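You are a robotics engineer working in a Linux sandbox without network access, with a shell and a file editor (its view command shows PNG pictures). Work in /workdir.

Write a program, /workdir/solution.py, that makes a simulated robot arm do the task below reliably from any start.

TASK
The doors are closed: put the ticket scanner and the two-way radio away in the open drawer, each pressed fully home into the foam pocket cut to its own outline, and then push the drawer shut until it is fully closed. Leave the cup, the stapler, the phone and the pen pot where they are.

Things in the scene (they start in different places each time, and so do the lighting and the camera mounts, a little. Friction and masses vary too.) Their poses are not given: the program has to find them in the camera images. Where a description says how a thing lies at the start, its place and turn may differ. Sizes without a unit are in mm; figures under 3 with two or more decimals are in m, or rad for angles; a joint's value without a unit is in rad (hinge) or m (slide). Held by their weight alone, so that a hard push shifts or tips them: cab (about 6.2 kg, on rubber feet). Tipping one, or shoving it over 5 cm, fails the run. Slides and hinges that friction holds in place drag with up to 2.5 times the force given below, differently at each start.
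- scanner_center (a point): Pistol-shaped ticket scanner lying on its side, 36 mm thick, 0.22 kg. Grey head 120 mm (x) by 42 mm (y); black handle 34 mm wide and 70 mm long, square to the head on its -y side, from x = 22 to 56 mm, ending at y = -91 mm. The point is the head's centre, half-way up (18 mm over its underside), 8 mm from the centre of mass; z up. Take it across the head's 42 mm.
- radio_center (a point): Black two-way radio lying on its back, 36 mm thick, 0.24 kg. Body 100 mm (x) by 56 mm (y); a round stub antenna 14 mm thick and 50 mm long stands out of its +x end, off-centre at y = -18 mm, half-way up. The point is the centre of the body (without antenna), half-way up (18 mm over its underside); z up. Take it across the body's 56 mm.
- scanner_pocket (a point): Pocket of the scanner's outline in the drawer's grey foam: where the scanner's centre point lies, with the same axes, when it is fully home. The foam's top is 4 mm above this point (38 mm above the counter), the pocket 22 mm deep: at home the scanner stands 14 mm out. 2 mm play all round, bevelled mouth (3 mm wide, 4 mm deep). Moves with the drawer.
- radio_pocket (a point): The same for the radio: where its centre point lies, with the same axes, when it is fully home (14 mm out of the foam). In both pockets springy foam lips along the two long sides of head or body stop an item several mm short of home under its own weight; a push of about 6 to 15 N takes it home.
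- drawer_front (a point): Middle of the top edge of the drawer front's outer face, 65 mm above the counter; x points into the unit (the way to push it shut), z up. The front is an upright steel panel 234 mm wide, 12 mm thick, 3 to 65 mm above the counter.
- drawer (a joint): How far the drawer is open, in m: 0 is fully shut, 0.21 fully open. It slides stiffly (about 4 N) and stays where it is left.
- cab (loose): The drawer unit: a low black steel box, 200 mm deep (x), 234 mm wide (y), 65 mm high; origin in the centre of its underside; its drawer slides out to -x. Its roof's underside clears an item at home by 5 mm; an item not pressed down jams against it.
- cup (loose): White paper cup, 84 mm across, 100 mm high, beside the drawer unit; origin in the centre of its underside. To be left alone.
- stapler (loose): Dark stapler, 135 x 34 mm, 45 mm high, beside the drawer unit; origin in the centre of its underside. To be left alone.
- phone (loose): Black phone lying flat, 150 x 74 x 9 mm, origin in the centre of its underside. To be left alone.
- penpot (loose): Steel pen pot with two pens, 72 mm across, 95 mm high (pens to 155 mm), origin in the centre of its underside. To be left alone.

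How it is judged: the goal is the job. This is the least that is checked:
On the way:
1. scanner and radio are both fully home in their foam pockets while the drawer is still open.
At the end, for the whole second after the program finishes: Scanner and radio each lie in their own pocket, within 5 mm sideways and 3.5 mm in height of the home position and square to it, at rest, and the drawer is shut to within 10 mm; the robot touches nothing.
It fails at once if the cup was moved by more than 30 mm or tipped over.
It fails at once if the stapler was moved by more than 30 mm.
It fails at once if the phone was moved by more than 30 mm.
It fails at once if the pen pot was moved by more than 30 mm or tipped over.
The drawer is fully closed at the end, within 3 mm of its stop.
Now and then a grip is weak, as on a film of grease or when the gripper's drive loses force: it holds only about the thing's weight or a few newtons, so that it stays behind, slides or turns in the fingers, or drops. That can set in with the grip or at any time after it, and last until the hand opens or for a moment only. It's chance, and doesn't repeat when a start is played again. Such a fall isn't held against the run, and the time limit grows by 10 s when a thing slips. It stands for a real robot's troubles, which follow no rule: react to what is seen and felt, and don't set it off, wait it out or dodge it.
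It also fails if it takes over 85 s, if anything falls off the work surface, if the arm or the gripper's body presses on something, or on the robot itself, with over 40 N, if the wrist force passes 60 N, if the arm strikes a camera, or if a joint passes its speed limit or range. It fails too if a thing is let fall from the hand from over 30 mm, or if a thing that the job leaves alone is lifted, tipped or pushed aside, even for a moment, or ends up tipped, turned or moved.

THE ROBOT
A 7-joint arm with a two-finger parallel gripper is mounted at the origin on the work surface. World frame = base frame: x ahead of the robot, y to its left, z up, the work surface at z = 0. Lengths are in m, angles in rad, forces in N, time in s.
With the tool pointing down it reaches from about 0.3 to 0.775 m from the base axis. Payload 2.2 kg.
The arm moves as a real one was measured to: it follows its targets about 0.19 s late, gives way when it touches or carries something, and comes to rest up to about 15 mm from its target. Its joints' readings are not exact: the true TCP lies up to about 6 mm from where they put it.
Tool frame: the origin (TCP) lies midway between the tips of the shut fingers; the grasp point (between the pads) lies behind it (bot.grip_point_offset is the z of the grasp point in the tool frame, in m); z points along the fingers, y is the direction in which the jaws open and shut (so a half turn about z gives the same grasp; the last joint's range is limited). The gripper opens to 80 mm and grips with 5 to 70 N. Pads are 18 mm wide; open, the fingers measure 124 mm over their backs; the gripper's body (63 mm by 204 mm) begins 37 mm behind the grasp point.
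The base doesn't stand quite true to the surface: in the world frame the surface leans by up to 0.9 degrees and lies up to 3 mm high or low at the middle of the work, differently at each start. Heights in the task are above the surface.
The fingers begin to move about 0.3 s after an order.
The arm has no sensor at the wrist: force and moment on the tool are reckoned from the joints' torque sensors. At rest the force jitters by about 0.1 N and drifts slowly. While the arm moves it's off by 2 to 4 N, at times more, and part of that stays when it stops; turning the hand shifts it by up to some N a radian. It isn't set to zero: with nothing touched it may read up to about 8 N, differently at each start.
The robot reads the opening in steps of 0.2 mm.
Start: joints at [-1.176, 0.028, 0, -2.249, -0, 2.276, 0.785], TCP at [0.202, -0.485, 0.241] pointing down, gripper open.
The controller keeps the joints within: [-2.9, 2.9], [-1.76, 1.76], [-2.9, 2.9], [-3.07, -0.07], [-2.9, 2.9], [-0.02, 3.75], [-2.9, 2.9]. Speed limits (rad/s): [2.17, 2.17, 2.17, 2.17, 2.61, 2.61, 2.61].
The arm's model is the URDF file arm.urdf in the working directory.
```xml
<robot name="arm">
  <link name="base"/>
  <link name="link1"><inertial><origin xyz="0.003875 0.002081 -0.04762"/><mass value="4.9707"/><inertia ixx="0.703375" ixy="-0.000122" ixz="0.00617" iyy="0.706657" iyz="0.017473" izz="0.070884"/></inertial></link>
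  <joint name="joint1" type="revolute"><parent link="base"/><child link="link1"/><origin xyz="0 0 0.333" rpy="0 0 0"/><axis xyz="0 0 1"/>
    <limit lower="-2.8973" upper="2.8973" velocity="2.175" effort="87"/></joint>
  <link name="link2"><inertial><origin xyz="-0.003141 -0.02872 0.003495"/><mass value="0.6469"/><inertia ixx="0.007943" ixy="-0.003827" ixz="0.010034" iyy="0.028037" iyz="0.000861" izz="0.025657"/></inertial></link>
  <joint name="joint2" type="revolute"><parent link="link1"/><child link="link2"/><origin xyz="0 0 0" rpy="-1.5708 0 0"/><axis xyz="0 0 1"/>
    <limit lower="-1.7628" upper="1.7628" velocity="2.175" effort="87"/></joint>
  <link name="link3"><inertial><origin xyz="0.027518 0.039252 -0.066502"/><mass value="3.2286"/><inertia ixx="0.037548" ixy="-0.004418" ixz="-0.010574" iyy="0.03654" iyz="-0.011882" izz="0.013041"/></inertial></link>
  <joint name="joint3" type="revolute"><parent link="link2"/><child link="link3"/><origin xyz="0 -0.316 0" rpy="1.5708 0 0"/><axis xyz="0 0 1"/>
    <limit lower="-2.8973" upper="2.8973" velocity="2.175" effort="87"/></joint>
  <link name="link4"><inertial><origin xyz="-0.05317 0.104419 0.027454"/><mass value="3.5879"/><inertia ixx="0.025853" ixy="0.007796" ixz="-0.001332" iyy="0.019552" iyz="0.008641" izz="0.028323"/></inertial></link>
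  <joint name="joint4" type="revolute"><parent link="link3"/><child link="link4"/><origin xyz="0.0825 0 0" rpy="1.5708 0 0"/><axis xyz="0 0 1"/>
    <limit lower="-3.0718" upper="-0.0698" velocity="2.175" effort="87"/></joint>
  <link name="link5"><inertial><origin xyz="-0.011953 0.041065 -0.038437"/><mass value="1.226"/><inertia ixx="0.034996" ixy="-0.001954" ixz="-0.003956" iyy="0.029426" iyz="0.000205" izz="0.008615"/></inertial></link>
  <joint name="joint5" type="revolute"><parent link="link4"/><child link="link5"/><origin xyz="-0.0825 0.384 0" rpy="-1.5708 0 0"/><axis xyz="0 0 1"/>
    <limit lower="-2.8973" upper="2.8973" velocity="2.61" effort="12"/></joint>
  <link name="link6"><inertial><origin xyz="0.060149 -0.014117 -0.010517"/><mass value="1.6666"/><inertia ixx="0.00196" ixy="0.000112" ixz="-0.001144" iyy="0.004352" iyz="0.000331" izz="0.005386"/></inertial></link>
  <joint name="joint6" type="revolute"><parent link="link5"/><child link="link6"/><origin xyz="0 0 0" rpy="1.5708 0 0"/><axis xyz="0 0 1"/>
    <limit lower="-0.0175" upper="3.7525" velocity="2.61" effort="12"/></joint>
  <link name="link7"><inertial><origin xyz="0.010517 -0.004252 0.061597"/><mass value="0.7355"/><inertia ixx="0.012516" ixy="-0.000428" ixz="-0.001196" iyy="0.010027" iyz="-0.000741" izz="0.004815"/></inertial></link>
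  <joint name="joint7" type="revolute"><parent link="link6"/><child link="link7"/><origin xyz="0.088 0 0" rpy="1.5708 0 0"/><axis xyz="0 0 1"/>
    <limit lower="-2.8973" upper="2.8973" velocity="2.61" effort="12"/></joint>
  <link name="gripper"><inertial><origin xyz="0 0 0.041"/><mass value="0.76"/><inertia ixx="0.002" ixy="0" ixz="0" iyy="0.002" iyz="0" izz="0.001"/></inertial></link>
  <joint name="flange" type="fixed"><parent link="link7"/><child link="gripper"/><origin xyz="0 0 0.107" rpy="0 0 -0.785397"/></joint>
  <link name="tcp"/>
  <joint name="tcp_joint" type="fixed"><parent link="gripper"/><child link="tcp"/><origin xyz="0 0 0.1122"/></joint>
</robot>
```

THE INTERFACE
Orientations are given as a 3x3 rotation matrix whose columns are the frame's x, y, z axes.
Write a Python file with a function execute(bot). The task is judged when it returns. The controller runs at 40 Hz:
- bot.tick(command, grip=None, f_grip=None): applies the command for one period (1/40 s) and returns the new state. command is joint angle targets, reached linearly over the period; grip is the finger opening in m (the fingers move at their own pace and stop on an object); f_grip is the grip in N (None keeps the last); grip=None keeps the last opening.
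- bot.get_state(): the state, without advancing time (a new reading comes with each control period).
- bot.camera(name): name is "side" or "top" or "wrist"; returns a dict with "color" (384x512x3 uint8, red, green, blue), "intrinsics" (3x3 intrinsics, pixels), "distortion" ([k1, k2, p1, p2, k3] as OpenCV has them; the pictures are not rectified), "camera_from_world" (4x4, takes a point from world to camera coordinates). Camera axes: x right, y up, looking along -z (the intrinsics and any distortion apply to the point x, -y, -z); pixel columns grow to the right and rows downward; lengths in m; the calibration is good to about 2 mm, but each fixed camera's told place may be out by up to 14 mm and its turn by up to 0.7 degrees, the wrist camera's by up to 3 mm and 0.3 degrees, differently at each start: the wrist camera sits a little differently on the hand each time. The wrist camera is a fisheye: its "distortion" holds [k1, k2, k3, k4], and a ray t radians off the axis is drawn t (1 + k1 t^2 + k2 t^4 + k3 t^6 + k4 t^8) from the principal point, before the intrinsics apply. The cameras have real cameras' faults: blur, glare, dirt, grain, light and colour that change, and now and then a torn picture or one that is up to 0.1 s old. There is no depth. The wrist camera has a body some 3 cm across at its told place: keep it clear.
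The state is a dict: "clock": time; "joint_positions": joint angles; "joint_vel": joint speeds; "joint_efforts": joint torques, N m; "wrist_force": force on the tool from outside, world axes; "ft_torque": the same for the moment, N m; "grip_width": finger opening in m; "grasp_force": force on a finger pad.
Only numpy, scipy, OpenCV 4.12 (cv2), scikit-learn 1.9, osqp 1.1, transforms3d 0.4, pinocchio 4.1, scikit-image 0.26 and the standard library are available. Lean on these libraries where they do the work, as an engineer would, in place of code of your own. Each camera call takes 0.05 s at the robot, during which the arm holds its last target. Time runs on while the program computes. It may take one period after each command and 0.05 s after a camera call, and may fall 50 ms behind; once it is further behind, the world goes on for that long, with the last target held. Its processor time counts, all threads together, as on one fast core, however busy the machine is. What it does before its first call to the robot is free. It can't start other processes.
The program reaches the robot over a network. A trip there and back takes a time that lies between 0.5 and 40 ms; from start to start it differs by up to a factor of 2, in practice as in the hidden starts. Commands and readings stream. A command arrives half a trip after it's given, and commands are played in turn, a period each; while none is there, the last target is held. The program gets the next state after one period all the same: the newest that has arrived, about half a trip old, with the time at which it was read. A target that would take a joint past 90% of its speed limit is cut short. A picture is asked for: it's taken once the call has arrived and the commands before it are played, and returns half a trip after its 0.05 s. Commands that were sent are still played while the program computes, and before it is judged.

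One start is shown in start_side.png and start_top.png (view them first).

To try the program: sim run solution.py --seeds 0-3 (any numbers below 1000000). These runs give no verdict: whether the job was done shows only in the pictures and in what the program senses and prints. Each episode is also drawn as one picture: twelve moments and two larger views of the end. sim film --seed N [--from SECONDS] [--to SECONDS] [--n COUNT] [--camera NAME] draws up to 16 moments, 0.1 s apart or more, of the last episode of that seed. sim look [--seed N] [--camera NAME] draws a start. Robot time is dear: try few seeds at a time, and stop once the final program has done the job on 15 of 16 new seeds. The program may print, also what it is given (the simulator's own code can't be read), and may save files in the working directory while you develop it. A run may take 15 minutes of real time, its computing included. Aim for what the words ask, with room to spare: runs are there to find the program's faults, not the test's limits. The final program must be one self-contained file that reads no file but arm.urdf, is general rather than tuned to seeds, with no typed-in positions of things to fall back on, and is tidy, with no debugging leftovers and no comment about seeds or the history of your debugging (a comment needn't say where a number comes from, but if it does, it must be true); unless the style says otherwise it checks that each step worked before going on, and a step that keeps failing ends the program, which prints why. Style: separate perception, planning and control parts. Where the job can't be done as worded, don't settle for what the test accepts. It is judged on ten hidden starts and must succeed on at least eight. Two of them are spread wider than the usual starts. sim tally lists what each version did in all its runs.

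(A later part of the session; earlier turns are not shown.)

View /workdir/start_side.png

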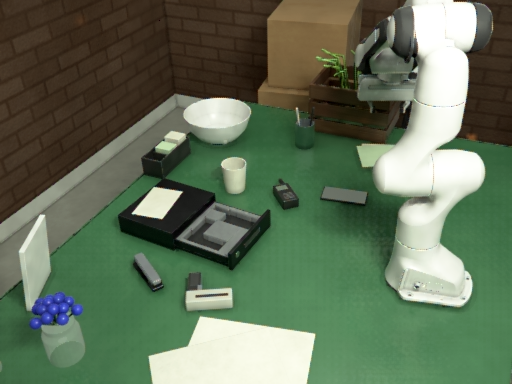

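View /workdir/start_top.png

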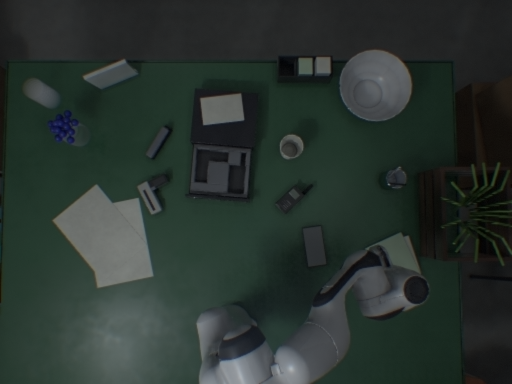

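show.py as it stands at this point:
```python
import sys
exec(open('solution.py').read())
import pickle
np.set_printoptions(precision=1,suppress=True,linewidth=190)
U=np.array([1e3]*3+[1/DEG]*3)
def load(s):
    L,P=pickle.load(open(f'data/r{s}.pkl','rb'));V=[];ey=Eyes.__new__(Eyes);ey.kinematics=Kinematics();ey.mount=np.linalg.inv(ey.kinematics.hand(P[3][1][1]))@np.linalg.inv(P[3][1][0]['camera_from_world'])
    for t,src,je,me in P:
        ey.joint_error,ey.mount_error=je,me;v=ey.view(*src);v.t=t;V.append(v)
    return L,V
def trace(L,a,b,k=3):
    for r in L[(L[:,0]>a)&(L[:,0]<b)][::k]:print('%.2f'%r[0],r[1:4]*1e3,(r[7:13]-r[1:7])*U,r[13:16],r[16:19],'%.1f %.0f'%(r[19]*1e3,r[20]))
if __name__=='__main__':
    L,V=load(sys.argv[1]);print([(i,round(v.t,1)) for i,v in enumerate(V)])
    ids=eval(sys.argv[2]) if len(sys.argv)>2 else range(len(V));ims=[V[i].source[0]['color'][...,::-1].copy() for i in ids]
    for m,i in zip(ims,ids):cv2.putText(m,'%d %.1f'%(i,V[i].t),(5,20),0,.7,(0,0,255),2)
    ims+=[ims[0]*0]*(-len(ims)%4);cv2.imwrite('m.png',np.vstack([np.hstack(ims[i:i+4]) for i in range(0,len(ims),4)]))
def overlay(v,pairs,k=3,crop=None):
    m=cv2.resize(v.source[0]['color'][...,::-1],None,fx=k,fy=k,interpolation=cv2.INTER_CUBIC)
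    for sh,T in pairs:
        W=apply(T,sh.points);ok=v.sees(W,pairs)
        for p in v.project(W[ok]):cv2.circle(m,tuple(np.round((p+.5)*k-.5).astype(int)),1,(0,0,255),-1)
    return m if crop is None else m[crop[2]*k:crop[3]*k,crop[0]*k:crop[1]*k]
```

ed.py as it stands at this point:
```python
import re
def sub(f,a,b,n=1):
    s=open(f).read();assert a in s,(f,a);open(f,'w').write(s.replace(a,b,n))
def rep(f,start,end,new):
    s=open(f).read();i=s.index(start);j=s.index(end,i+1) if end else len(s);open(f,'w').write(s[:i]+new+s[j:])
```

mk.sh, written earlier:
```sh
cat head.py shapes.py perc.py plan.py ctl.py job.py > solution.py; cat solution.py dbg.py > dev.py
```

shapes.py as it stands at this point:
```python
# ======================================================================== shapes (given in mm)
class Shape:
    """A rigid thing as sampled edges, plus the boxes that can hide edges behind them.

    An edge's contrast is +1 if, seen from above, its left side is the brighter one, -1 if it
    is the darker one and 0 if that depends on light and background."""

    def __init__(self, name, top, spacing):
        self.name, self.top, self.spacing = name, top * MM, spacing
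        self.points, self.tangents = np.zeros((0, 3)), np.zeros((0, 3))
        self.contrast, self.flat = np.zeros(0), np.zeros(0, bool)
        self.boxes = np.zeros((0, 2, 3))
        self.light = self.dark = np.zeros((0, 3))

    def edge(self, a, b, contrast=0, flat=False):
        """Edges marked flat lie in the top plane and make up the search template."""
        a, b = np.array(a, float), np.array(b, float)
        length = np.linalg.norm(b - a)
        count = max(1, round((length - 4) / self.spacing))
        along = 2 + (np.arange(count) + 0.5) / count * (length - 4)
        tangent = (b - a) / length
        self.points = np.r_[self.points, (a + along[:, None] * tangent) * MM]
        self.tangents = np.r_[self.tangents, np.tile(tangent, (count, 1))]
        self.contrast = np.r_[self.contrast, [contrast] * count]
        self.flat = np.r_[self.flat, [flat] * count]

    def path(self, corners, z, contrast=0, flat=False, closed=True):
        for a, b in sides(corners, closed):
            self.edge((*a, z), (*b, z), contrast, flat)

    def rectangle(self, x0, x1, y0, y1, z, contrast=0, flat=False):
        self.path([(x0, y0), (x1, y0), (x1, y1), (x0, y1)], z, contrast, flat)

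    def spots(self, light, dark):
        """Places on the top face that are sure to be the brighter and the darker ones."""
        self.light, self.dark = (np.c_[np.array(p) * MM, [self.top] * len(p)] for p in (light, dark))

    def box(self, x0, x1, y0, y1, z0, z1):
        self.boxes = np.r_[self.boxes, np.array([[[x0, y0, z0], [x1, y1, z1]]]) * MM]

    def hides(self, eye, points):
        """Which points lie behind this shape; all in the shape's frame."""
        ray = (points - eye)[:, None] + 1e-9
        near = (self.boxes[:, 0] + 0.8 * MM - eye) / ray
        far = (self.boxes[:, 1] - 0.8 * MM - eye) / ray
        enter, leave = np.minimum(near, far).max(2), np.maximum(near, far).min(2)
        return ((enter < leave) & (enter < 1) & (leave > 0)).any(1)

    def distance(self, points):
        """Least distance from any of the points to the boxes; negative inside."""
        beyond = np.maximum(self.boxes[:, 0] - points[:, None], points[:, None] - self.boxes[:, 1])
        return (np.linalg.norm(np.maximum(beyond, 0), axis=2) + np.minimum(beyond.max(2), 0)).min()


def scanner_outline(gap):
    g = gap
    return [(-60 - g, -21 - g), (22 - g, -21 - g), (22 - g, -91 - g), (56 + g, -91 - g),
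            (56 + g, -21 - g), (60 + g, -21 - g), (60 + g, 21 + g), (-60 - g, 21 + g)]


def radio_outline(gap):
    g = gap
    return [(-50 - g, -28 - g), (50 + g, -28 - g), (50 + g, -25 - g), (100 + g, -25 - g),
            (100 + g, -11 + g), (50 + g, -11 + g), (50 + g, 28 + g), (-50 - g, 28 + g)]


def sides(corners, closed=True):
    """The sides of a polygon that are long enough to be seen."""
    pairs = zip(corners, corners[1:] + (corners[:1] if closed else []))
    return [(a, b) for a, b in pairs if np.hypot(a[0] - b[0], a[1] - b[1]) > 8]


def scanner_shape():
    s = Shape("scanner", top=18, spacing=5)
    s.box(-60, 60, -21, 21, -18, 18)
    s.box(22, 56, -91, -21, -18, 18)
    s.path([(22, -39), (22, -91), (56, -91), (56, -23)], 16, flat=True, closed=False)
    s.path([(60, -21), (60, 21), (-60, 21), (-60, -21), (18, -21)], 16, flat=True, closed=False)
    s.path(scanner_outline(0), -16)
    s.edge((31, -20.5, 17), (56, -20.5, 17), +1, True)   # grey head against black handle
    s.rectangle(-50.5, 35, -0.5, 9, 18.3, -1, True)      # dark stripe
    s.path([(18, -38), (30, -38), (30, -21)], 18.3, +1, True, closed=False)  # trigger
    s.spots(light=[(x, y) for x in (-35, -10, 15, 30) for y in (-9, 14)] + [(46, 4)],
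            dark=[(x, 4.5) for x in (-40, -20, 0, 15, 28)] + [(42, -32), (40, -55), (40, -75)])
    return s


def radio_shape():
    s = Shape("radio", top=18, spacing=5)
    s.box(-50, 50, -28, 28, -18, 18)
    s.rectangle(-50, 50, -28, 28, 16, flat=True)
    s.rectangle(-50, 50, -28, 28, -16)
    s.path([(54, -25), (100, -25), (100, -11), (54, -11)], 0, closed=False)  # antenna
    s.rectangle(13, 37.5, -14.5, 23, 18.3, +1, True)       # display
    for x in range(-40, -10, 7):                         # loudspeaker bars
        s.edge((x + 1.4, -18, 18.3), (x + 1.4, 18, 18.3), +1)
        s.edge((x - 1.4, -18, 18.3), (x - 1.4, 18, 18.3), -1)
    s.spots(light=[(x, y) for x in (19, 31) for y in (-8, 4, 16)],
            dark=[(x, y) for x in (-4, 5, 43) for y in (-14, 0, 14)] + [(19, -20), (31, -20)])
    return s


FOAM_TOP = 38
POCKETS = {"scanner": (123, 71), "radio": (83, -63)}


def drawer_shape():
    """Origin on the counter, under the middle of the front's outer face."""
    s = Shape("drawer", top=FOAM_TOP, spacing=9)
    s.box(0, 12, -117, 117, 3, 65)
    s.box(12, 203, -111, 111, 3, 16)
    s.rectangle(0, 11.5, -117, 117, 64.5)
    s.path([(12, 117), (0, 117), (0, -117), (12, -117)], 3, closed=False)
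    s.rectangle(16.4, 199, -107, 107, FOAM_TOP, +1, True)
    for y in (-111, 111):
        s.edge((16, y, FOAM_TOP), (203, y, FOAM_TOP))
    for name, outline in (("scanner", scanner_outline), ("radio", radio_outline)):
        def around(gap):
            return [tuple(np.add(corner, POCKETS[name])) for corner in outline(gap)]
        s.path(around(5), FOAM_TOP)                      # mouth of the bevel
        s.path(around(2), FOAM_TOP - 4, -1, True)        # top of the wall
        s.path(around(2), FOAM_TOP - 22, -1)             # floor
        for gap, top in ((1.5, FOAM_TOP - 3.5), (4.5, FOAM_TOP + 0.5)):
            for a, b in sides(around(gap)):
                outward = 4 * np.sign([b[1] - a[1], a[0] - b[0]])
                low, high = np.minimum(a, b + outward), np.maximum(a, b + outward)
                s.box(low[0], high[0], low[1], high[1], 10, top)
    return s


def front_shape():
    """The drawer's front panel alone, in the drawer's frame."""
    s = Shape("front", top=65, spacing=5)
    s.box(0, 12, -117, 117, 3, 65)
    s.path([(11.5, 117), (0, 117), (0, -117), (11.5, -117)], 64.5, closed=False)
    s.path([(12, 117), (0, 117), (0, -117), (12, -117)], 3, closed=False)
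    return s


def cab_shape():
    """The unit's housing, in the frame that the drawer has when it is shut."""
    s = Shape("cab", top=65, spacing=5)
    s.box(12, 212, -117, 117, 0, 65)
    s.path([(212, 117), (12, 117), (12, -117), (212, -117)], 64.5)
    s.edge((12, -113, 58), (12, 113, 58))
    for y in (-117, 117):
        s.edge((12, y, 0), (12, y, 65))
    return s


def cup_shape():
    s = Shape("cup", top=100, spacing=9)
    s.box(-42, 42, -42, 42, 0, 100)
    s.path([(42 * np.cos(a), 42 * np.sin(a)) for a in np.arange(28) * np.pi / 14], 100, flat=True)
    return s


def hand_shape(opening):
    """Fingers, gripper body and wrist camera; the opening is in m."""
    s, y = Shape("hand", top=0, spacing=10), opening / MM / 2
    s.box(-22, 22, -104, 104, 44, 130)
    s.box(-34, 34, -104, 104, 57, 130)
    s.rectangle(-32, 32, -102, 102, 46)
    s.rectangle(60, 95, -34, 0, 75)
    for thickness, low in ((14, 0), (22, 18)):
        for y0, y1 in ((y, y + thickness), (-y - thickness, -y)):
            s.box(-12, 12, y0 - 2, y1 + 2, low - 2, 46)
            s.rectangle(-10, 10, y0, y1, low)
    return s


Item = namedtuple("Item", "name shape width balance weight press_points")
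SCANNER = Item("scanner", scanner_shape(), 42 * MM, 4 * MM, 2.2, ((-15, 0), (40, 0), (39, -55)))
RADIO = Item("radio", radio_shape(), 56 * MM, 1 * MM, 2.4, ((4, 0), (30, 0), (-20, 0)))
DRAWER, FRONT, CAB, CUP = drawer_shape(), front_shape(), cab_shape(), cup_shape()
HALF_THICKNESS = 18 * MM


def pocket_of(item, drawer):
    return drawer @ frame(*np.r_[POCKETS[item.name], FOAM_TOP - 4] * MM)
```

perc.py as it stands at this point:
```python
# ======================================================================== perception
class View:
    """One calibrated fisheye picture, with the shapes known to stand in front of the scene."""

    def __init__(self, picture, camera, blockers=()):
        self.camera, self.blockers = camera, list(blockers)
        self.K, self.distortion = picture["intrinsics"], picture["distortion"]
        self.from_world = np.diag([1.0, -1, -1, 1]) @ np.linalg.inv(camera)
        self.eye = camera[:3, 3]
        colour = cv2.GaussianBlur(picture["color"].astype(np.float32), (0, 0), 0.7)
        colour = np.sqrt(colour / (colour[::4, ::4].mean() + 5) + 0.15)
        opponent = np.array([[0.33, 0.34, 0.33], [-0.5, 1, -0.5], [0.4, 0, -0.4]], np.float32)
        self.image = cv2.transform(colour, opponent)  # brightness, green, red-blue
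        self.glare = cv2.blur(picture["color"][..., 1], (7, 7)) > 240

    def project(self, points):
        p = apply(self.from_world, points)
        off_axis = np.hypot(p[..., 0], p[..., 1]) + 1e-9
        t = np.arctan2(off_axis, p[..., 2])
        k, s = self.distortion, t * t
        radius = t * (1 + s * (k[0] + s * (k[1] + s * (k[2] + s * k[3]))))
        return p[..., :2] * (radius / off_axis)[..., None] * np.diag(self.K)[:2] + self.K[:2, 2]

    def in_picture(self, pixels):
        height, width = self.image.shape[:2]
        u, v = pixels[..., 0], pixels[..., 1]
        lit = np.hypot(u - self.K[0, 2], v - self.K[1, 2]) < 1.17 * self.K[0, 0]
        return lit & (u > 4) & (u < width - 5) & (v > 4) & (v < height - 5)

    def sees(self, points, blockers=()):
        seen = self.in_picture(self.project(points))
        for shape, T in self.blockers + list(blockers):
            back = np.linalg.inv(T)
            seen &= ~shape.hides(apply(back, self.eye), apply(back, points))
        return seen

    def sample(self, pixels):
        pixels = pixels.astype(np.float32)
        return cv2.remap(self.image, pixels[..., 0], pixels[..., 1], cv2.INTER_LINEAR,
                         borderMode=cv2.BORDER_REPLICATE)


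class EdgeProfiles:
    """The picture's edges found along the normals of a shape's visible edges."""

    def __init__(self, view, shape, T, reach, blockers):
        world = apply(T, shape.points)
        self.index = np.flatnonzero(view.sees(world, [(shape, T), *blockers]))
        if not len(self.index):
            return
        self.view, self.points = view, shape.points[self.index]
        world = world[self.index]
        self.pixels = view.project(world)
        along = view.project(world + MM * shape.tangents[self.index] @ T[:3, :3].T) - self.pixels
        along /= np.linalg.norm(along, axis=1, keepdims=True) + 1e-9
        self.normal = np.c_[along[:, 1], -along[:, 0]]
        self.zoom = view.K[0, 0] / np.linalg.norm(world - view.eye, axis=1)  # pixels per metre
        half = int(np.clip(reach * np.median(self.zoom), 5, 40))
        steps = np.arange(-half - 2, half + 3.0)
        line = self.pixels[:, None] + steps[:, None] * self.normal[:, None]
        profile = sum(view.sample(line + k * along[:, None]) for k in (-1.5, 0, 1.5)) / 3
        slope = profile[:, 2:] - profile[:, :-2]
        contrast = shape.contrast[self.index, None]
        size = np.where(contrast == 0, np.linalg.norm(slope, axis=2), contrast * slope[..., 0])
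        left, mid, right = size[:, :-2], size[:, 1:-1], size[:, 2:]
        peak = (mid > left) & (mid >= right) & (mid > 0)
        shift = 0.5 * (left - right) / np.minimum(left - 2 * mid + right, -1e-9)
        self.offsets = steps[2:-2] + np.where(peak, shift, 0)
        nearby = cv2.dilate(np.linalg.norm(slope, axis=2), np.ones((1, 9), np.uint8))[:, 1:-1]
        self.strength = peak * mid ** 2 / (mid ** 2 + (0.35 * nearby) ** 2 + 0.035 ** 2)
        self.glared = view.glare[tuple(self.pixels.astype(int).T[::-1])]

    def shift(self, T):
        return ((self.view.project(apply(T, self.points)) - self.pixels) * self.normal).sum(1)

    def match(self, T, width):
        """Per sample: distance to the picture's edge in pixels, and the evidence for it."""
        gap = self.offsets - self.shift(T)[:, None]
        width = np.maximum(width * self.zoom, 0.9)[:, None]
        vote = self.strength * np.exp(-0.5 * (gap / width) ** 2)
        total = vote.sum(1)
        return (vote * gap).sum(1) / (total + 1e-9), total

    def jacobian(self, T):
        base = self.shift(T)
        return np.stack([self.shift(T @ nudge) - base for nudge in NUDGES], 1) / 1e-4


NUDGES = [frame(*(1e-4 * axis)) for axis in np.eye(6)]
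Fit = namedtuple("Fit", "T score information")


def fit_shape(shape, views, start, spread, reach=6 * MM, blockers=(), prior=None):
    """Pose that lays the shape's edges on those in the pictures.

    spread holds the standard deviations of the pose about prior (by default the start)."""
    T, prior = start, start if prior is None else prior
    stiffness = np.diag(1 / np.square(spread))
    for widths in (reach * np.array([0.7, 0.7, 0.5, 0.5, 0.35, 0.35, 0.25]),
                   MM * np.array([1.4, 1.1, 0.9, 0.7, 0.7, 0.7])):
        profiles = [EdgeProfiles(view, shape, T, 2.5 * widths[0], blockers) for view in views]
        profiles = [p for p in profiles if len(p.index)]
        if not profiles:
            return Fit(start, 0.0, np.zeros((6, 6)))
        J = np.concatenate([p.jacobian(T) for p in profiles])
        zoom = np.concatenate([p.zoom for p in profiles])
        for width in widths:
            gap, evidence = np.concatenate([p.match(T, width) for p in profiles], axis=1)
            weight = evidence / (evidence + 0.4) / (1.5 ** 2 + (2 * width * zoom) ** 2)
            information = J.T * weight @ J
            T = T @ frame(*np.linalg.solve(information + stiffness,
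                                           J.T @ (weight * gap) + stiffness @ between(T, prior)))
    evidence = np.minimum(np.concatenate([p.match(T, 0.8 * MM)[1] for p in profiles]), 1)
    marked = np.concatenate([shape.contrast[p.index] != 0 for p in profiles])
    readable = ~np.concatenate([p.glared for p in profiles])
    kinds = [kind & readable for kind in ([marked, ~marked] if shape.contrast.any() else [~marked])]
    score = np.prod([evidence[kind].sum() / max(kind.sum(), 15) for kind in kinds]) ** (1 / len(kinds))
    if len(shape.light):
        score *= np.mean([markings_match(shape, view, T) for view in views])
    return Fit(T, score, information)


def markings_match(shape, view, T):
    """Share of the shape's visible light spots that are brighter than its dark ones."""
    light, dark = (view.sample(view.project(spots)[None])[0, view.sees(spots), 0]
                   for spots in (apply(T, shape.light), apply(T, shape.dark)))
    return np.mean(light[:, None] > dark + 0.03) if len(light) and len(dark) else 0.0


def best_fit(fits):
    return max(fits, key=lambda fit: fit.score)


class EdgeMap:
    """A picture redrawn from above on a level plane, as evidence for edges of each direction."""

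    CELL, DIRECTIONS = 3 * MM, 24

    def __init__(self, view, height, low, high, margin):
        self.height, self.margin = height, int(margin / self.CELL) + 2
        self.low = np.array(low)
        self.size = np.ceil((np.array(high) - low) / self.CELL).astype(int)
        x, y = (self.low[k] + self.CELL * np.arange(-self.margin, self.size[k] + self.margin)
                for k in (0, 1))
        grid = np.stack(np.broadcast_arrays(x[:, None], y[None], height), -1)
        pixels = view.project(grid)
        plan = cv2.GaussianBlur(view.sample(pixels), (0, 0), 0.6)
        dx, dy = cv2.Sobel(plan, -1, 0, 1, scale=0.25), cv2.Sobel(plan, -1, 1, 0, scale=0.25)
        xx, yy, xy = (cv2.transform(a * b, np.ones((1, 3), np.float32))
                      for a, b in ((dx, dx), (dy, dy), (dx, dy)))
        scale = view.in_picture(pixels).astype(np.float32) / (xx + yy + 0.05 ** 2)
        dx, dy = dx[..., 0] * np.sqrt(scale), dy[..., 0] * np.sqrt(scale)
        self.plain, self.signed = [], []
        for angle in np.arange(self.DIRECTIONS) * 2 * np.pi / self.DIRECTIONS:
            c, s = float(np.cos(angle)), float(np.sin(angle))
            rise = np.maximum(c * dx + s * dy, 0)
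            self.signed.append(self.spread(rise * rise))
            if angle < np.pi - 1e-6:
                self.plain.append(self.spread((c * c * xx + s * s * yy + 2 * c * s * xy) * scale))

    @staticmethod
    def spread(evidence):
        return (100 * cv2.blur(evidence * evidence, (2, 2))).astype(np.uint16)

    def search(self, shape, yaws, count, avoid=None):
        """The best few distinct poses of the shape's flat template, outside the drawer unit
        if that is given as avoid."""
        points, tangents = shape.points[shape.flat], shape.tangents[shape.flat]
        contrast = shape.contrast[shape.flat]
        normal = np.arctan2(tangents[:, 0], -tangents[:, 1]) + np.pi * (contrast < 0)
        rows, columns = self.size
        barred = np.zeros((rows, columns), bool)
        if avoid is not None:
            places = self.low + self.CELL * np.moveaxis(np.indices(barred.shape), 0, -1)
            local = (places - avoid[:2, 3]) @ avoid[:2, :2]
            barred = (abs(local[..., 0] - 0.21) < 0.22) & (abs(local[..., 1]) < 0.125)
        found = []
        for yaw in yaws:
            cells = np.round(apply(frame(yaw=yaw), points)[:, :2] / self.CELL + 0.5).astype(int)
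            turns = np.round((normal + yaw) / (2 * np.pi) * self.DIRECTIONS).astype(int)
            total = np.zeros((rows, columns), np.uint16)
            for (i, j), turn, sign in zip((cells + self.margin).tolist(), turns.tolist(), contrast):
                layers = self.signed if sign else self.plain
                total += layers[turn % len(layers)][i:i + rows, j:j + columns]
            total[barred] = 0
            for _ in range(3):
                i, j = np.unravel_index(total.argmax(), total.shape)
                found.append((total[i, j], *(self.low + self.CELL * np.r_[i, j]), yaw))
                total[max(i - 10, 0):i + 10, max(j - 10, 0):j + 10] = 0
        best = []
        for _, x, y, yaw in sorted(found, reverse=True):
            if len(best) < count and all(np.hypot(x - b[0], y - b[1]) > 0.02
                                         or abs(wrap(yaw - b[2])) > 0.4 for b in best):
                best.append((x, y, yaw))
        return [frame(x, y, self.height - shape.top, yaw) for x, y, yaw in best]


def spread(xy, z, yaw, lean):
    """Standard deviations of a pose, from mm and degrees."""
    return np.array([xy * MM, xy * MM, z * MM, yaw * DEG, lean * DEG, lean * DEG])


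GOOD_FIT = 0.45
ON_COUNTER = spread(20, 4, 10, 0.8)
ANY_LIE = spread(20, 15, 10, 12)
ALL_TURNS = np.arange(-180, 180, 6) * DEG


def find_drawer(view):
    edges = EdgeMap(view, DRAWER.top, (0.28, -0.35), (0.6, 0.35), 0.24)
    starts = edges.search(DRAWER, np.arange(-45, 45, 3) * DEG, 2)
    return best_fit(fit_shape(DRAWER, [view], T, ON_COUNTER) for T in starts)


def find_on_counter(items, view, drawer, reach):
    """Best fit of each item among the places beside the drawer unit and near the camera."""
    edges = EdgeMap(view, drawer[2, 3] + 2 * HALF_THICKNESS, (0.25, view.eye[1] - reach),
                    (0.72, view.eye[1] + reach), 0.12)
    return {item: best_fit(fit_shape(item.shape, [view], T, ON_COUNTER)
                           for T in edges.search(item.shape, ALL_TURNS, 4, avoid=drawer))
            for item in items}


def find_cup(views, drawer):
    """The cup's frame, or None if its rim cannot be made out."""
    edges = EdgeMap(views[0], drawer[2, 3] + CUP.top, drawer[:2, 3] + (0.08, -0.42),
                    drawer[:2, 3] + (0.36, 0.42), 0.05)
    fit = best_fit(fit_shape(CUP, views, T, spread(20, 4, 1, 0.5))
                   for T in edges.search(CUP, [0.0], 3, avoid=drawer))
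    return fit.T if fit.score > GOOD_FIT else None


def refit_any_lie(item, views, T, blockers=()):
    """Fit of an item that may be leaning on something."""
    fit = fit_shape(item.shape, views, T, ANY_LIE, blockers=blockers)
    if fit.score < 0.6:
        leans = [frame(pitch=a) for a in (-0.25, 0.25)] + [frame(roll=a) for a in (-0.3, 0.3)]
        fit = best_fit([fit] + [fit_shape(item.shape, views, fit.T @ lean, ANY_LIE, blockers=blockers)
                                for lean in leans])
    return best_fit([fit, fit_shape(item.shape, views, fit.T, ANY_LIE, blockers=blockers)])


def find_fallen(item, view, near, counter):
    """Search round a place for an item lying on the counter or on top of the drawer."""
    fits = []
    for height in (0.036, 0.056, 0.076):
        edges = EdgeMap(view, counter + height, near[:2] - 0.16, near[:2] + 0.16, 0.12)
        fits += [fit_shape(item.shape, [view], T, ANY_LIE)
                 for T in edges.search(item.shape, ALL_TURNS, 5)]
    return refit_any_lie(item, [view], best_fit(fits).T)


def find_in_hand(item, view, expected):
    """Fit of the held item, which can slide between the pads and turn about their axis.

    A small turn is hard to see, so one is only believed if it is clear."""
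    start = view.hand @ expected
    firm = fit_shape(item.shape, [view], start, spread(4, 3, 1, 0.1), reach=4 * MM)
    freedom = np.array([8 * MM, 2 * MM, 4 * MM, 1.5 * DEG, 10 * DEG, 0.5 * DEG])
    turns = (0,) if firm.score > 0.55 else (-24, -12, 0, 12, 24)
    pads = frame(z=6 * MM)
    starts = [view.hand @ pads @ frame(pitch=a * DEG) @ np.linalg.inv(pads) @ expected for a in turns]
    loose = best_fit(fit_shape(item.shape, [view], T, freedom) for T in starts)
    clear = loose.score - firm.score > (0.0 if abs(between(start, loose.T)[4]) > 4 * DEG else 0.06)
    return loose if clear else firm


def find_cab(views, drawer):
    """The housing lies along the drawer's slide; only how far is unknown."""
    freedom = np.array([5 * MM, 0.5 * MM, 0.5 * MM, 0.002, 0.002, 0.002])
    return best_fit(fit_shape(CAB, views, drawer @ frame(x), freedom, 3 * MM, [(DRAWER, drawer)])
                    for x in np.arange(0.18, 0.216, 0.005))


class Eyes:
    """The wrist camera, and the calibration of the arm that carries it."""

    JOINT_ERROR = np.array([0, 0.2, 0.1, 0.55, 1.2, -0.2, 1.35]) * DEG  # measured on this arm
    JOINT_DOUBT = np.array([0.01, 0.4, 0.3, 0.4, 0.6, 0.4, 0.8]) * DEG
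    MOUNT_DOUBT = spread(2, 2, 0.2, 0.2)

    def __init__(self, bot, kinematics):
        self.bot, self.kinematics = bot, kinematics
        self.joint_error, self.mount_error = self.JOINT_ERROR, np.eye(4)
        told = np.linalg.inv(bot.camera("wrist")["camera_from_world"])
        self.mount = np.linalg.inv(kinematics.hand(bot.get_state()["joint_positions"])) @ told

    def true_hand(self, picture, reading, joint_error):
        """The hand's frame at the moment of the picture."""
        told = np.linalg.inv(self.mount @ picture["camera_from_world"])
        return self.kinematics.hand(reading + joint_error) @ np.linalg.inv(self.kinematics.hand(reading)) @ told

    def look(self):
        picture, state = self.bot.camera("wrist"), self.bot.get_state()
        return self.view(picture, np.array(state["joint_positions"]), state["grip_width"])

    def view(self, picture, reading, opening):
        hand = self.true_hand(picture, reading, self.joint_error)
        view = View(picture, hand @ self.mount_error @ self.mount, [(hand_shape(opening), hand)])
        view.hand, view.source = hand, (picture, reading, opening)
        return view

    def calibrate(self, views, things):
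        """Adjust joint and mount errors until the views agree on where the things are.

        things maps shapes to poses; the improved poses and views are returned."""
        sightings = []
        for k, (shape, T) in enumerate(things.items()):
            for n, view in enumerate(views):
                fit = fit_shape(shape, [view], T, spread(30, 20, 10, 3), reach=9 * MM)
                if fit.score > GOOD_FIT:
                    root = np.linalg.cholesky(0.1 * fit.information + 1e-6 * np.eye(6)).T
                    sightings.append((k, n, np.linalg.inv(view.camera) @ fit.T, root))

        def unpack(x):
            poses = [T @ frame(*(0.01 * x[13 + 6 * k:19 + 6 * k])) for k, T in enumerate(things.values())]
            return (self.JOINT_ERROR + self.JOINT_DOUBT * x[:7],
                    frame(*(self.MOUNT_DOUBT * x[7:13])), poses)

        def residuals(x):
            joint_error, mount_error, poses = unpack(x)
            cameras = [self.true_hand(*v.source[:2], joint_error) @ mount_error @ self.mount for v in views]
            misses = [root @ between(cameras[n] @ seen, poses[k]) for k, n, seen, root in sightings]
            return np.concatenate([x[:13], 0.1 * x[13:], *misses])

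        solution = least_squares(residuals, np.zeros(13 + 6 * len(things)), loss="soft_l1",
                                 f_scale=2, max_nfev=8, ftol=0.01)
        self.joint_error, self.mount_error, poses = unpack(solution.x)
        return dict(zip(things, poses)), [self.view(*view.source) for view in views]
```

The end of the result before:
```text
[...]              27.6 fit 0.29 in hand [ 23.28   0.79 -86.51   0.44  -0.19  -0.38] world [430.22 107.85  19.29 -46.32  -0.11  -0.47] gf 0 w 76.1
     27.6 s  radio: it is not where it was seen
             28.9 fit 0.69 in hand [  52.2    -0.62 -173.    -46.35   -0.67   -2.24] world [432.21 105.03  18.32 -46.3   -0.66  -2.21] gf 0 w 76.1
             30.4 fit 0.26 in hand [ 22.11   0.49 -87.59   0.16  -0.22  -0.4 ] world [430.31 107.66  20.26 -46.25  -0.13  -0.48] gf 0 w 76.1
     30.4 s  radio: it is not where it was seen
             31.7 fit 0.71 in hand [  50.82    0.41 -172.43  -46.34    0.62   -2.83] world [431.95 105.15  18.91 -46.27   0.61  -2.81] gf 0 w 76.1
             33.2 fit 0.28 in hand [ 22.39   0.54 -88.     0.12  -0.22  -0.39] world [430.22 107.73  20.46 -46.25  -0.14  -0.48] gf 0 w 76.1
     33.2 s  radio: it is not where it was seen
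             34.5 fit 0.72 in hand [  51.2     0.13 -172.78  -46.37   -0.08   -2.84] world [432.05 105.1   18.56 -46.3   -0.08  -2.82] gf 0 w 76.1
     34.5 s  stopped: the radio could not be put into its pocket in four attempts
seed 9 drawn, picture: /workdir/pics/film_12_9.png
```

```bash
cd /workdir; python3 -c "
from show import *
def at(s,t):
    L,V=load(s);return min(V,key=lambda v:abs(v.t-t))
F=lambda *a:frame(*(np.array(a)/U))
ims=[overlay(at(s,t),[(it.shape,T)],3,(130,430,40,340)) for s,t,it,T in [(1,25.2,RADIO,F(394.64,360.01,100.44,-9.77,0.5,-0.18)),(9,24.9,RADIO,F(430.35,107.65,20.38,-46.26,-0.15,-0.48)),(9,14.9,SCANNER,F(443.7,-413.37,96.08,-44.29,-5.1,-0.48)),(9,16.9,SCANNER,F(529.4,-79.42,77.13,4.37,0.24,-0.41))]]
cv2.imwrite('m.png',np.vstack([np.hstack(ims[:2]),np.hstack(ims[2:])]))
"
```

View /workdir/m.png

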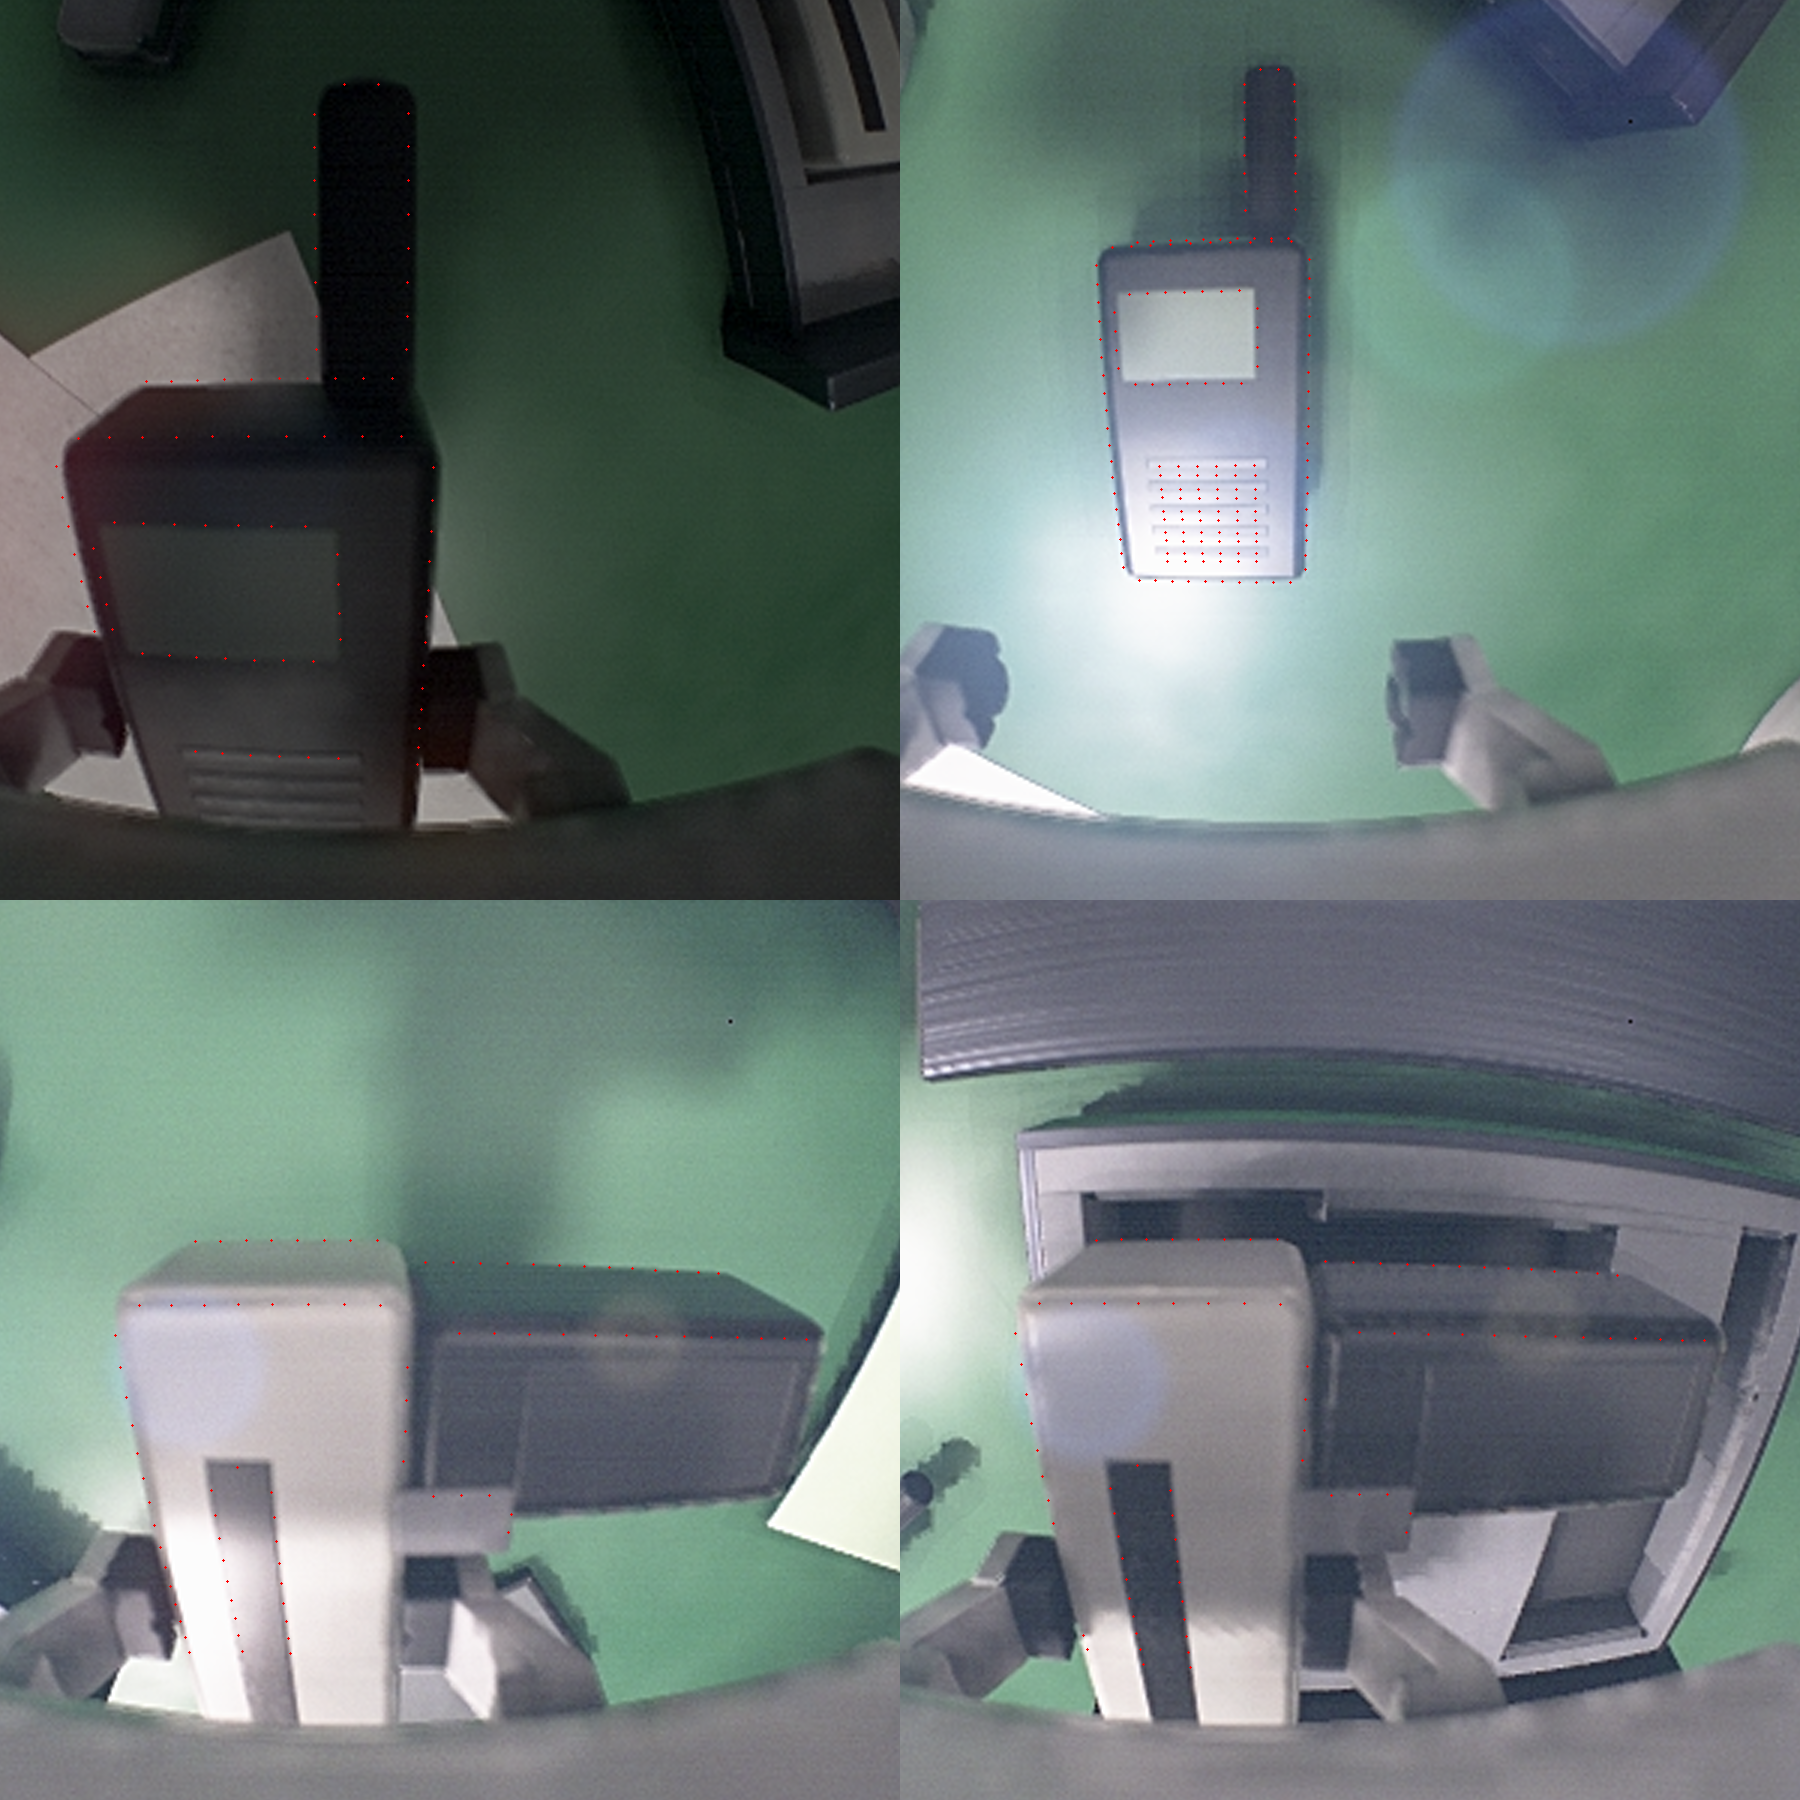

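```bash
cd /workdir; python3 - <<'E'
from ed import *
rep('shapes.py','class Shape:','    def path(','''class Shape:
    """A rigid thing as sampled edges, plus the boxes that can hide edges behind them.

    An edge's contrast is +1 if, seen from above, its left side is the brighter one, -1 if it
    is the darker one and 0 if that depends on light and background. Edges marked flat lie in
    the top plane and make up the search template. A rounded edge has a bulge, which leads from
    the axis of the rounding to the middle of its surface."""

    SAMPLE = np.dtype([("point", float, 3), ("tangent", float, 3), ("bulge", float, 3),
                       ("contrast", int), ("flat", bool)])

    def __init__(self, name, top, spacing):
        self.name, self.top, self.spacing = name, top * MM, spacing
        self.samples = np.zeros(0, self.SAMPLE)
        self.boxes = np.zeros((0, 2, 3))
        self.light = self.dark = np.zeros((0, 3))

    @property
    def points(self):
        return self.samples["point"]

    def edge(self, a, b, contrast=0, flat=False, bulge=(0, 0, 0), spacing=None):
        a, b = np.array(a, float), np.array(b, float)
        length = np.linalg.norm(b - a)
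        new = np.zeros(max(2, round((length - 3) / (spacing or self.spacing))), self.SAMPLE)
        along = 1.5 + (np.arange(len(new)) + 0.5) / len(new) * (length - 3)
        new["tangent"], new["bulge"] = (b - a) / length, np.array(bulge) * MM
        new["point"] = (a + along[:, None] * new["tangent"]) * MM + new["bulge"]
        new["contrast"], new["flat"] = contrast, flat
        self.samples = np.concatenate([self.samples, new])

    def rounded_box(self, x0, x1, y0, y1, z0, z1, radius):
        core = np.array([[x0, y0, z0], [x1, y1, z1]]) + np.array([[radius], [-radius]])
        for axis in range(3):
            for i, j in np.ndindex(2, 2):
                side = np.insert([i, j], axis, 0)
                a, b = core[side, range(3)], core[side, range(3)]
                b[axis] = core[1, axis]
                outward = np.insert([2 * i - 1, 2 * j - 1], axis, 0) / np.sqrt(2)
                if b[axis] - a[axis] > 4:
                    self.edge(a, b, flat=outward[2] > 0 and z1 * MM >= self.top, bulge=radius * outward)
        self.box(*(core + 0.8 * np.array([[-radius], [radius]])).T.ravel())

    def erase(self, x0, x1, y0, y1):
        x, y = self.points[:, :2].T / MM
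        self.samples = self.samples[(x < x0) | (x > x1) | (y < y0) | (y > y1)]

    def seen_from(self, eye):
        """The edges' points as an eye sees them, and which of them are mere creases."""
        bulge = self.samples["bulge"]
        radius = np.linalg.norm(bulge, axis=1)
        rim = np.cross(self.samples["tangent"], self.points - eye)
        rim /= np.linalg.norm(rim, axis=1, keepdims=True)
        agreement = (rim * bulge).sum(1)
        on_outline = abs(agreement) > 0.66 * radius
        shift = rim * (np.sign(agreement) * radius)[:, None] - bulge
        return self.points + shift * on_outline[:, None], (radius > 0) & ~on_outline

''')
rep('shapes.py','def scanner_shape','FOAM_TOP =','''def scanner_shape(radius=3.5):
    s = Shape("scanner", top=18, spacing=5)
    s.rounded_box(-60, 60, -21, 21, -18, 18, radius)
    s.rounded_box(22, 56, -91, -21, -18, 18, radius)
    s.erase(17, 57, -26, -18)
    s.erase(17, 30, -39, -18)
    s.edge((31, -20.5, 17), (56, -20.5, 17), +1, True)   # grey head against black handle
    s.rectangle(-50.5, 35, -0.5, 9, 18.3, -1, True)      # dark stripe
    s.path([(22, -38), (30, -38), (30, -21)], 18.3, +1, True, closed=False)  # trigger
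    s.spots(light=[(x, y) for x in (-35, -10, 15, 30) for y in (-9, 14)] + [(46, 4)],
            dark=[(x, 4.5) for x in (-40, -20, 0, 15, 28)] + [(42, -32), (40, -55), (40, -75)])
    return s


def radio_shape(radius=3.5):
    s = Shape("radio", top=18, spacing=5)
    s.rounded_box(-50, 50, -28, 28, -18, 18, radius)
    s.rounded_box(46, 103, -25, -11, -7, 7, 6.9)         # antenna
    s.rectangle(13, 37.5, -14.5, 23, 18.3, +1, True)     # display
    for x in range(-40, -10, 7):                         # loudspeaker bars
        s.edge((x + 1.4, -18, 18.3), (x + 1.4, 18, 18.3), +1, spacing=18)
        s.edge((x - 1.4, -18, 18.3), (x - 1.4, 18, 18.3), -1, spacing=18)
    s.spots(light=[(x, y) for x in (19, 31) for y in (-8, 4, 16)],
            dark=[(x, y) for x in (7, 43) for y in (-14, 0, 14)] + [(19, -20), (31, -20)])
    return s


''')
sub('shapes.py','b[1]) > 8]','b[1]) > 7]')
rep('perc.py','        world = apply(T, shape.points)','        self.pixels =','''        points, crease = shape.seen_from(apply(np.linalg.inv(T), view.eye))
        seen = view.sees(apply(T, points), [(shape, T), *blockers])
        self.view, self.points, self.crease = view, points[seen], crease[seen]
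        if not seen.any():
            return
        samples, world = shape.samples[seen], apply(T, self.points)
        self.marked = samples["contrast"] != 0
''')
sub('perc.py','shape.tangents[self.index]','samples["tangent"]')
sub('perc.py','shape.contrast[self.index, None]','samples["contrast"][:, None]')
sub('perc.py','+ 0.035 ** 2)','+ view.grain ** 2)')
sub('perc.py','''  # brightness, green, red-blue
''','''  # brightness, green, red-blue
        steps = np.linalg.norm(self.image[40:280:3, 80:430:3] - self.image[42:282:3, 80:430:3], axis=2)
        self.grain = max(0.012, 1.5 * np.median(steps))
''')
sub('perc.py','if len(p.index)]','if len(p.points)]')
rep('perc.py','        zoom = np.concatenate','def best_fit','''        zoom, crease, marked, glared = (np.concatenate([getattr(p, name) for p in profiles])
                                        for name in ("zoom", "crease", "marked", "glared"))
        trust = np.where(crease, 0.2, 1.0)
        for width in widths:
            gap, evidence = np.concatenate([p.match(T, width) for p in profiles], axis=1)
            weight = trust * evidence / (evidence + 0.4) / (1.5 ** 2 + (2 * width * zoom) ** 2)
            information = J.T * weight @ J
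            T = T @ frame(*np.linalg.solve(information + stiffness,
                                           J.T @ (weight * gap) + stiffness @ between(T, prior)))
    evidence = np.minimum(np.concatenate([p.match(T, 0.8 * MM)[1] for p in profiles]), 1)
    kinds = [~marked, marked] if shape.samples["contrast"].any() else [~marked]
    counted = [kind & ~glared & ~crease for kind in kinds]
    score = np.prod([evidence[c].sum() / max(c.sum(), 15) for c in counted]) ** (1 / len(kinds))
    if len(shape.light):
        score *= 0.4 + 0.6 * np.mean([markings_match(shape, view, T) for view in views])
    return Fit(T, score, information)


def markings_match(shape, view, T):
    """Share of the shape's visible light spots that are brighter than the nearest dark ones."""
    light, dark = apply(T, shape.light), apply(T, shape.dark)
    step = (view.sample(view.project(light)[:, None])[..., 0]
            - view.sample(view.project(dark)[None])[..., 0])
    pairs = (np.linalg.norm(light[:, None] - dark, axis=2) < 0.045) & view.sees(light)[:, None] & view.sees(dark)
    return np.mean(step[pairs] > 0.02) if pairs.any() else 0.0


''')
sub('perc.py','''        points, tangents = shape.points[shape.flat], shape.tangents[shape.flat]
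        contrast = shape.contrast[shape.flat]
''','''        template = shape.samples[shape.samples["flat"]]
        points, tangents, contrast = template["point"], template["tangent"], template["contrast"]
''')
E
sh mk.sh; cat > t7.py <<'E'
from show import *
import re
np.set_printoptions(precision=2)
D={s:load(s) for s in (0,1,5,21,9)}
held=[(s,it,v) for s in D for v in D[s][1] for it in (SCANNER,RADIO) if abs(v.source[2]-it.width)<.002 and D[s][0][np.searchsorted(D[s][0][:,0],v.t)-1,20]>20]
for r in (2,3,3.5,4,5):
  for it,mk in((SCANNER,scanner_shape),(RADIO,radio_shape)):
    sh=mk(r);R=[]
    for s,i,v in held:
        if i is not it:continue
        g=v.hand@frame(-it.balance,0,-.005)
        a=fit_shape(sh,[v],g,spread(4,3,1,.1),.004);b=fit_shape(sh,[v],g,np.array([8*MM,2*MM,4*MM,1.5*DEG,10*DEG,.5*DEG]))
        R.append(np.r_[a.score,b.score,(between(v.hand,a.T)*U)[:4],between(v.hand,b.T)[4]/DEG])
    R=np.array(R);print(r,it.name,len(R),R.mean(0),R.std(0),R[:,0].min())
print([round(v.grain,3) for s in D for v in D[s][1][:3]])
E
python3 t7.py | sed 's/np.float..//g'
```

```text
2 scanner 10 [ 0.74  0.74 -4.65 -0.63 -5.71 -0.04  0.26] [0.06 0.07 0.34 1.24 0.83 0.17 0.61] 0.6435935285867906
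2 radio 15 [ 0.75  0.75 -2.35  0.55 -5.32 -0.15  0.21] [0.05 0.06 0.3  1.23 0.23 0.16 0.47] 0.6883296422577885
3 scanner 10 [ 0.76  0.76 -4.32 -0.7  -5.01 -0.06 -0.5 ] [0.06 0.06 0.33 1.23 0.81 0.17 0.74] 0.6626738825955072
3 radio 15 [ 0.75  0.76 -1.98  0.57 -4.88 -0.16 -0.04] [0.06 0.06 0.31 1.24 0.22 0.16 0.45] 0.6796350209619669
3.5 scanner 10 [ 0.76  0.77 -4.18 -0.73 -4.7  -0.06 -0.74] [0.06 0.06 0.33 1.24 0.83 0.17 0.79] 0.6702421672749274
3.5 radio 15 [ 0.75  0.75 -1.8   0.53 -4.64 -0.14 -0.15] [0.06 0.06 0.3  1.21 0.23 0.17 0.47] 0.6670811735989227
4 scanner 10 [ 0.76  0.77 -4.03 -0.76 -4.38 -0.07 -1.01] [0.06 0.06 0.33 1.24 0.81 0.17 0.76] 0.6610928839152057
4 radio 15 [ 0.74  0.75 -1.62  0.52 -4.42 -0.14 -0.26] [0.07 0.06 0.31 1.2  0.22 0.17 0.47] 0.664087187740747
5 scanner 10 [ 0.75  0.77 -3.72 -0.82 -3.74 -0.1  -1.41] [0.06 0.05 0.33 1.22 0.79 0.17 0.8 ] 0.6551915998439514
5 radio 15 [ 0.73  0.74 -1.27  0.5  -3.95 -0.13 -0.42] [0.08 0.07 0.3  1.18 0.23 0.18 0.42] 0.6326331485437983
[0.012, 0.012, 0.012, (0.017), (0.017), (0.016), (0.017), (0.018), (0.018), 0.012, 0.012, (0.014), 0.012, 0.012, 0.012]
```

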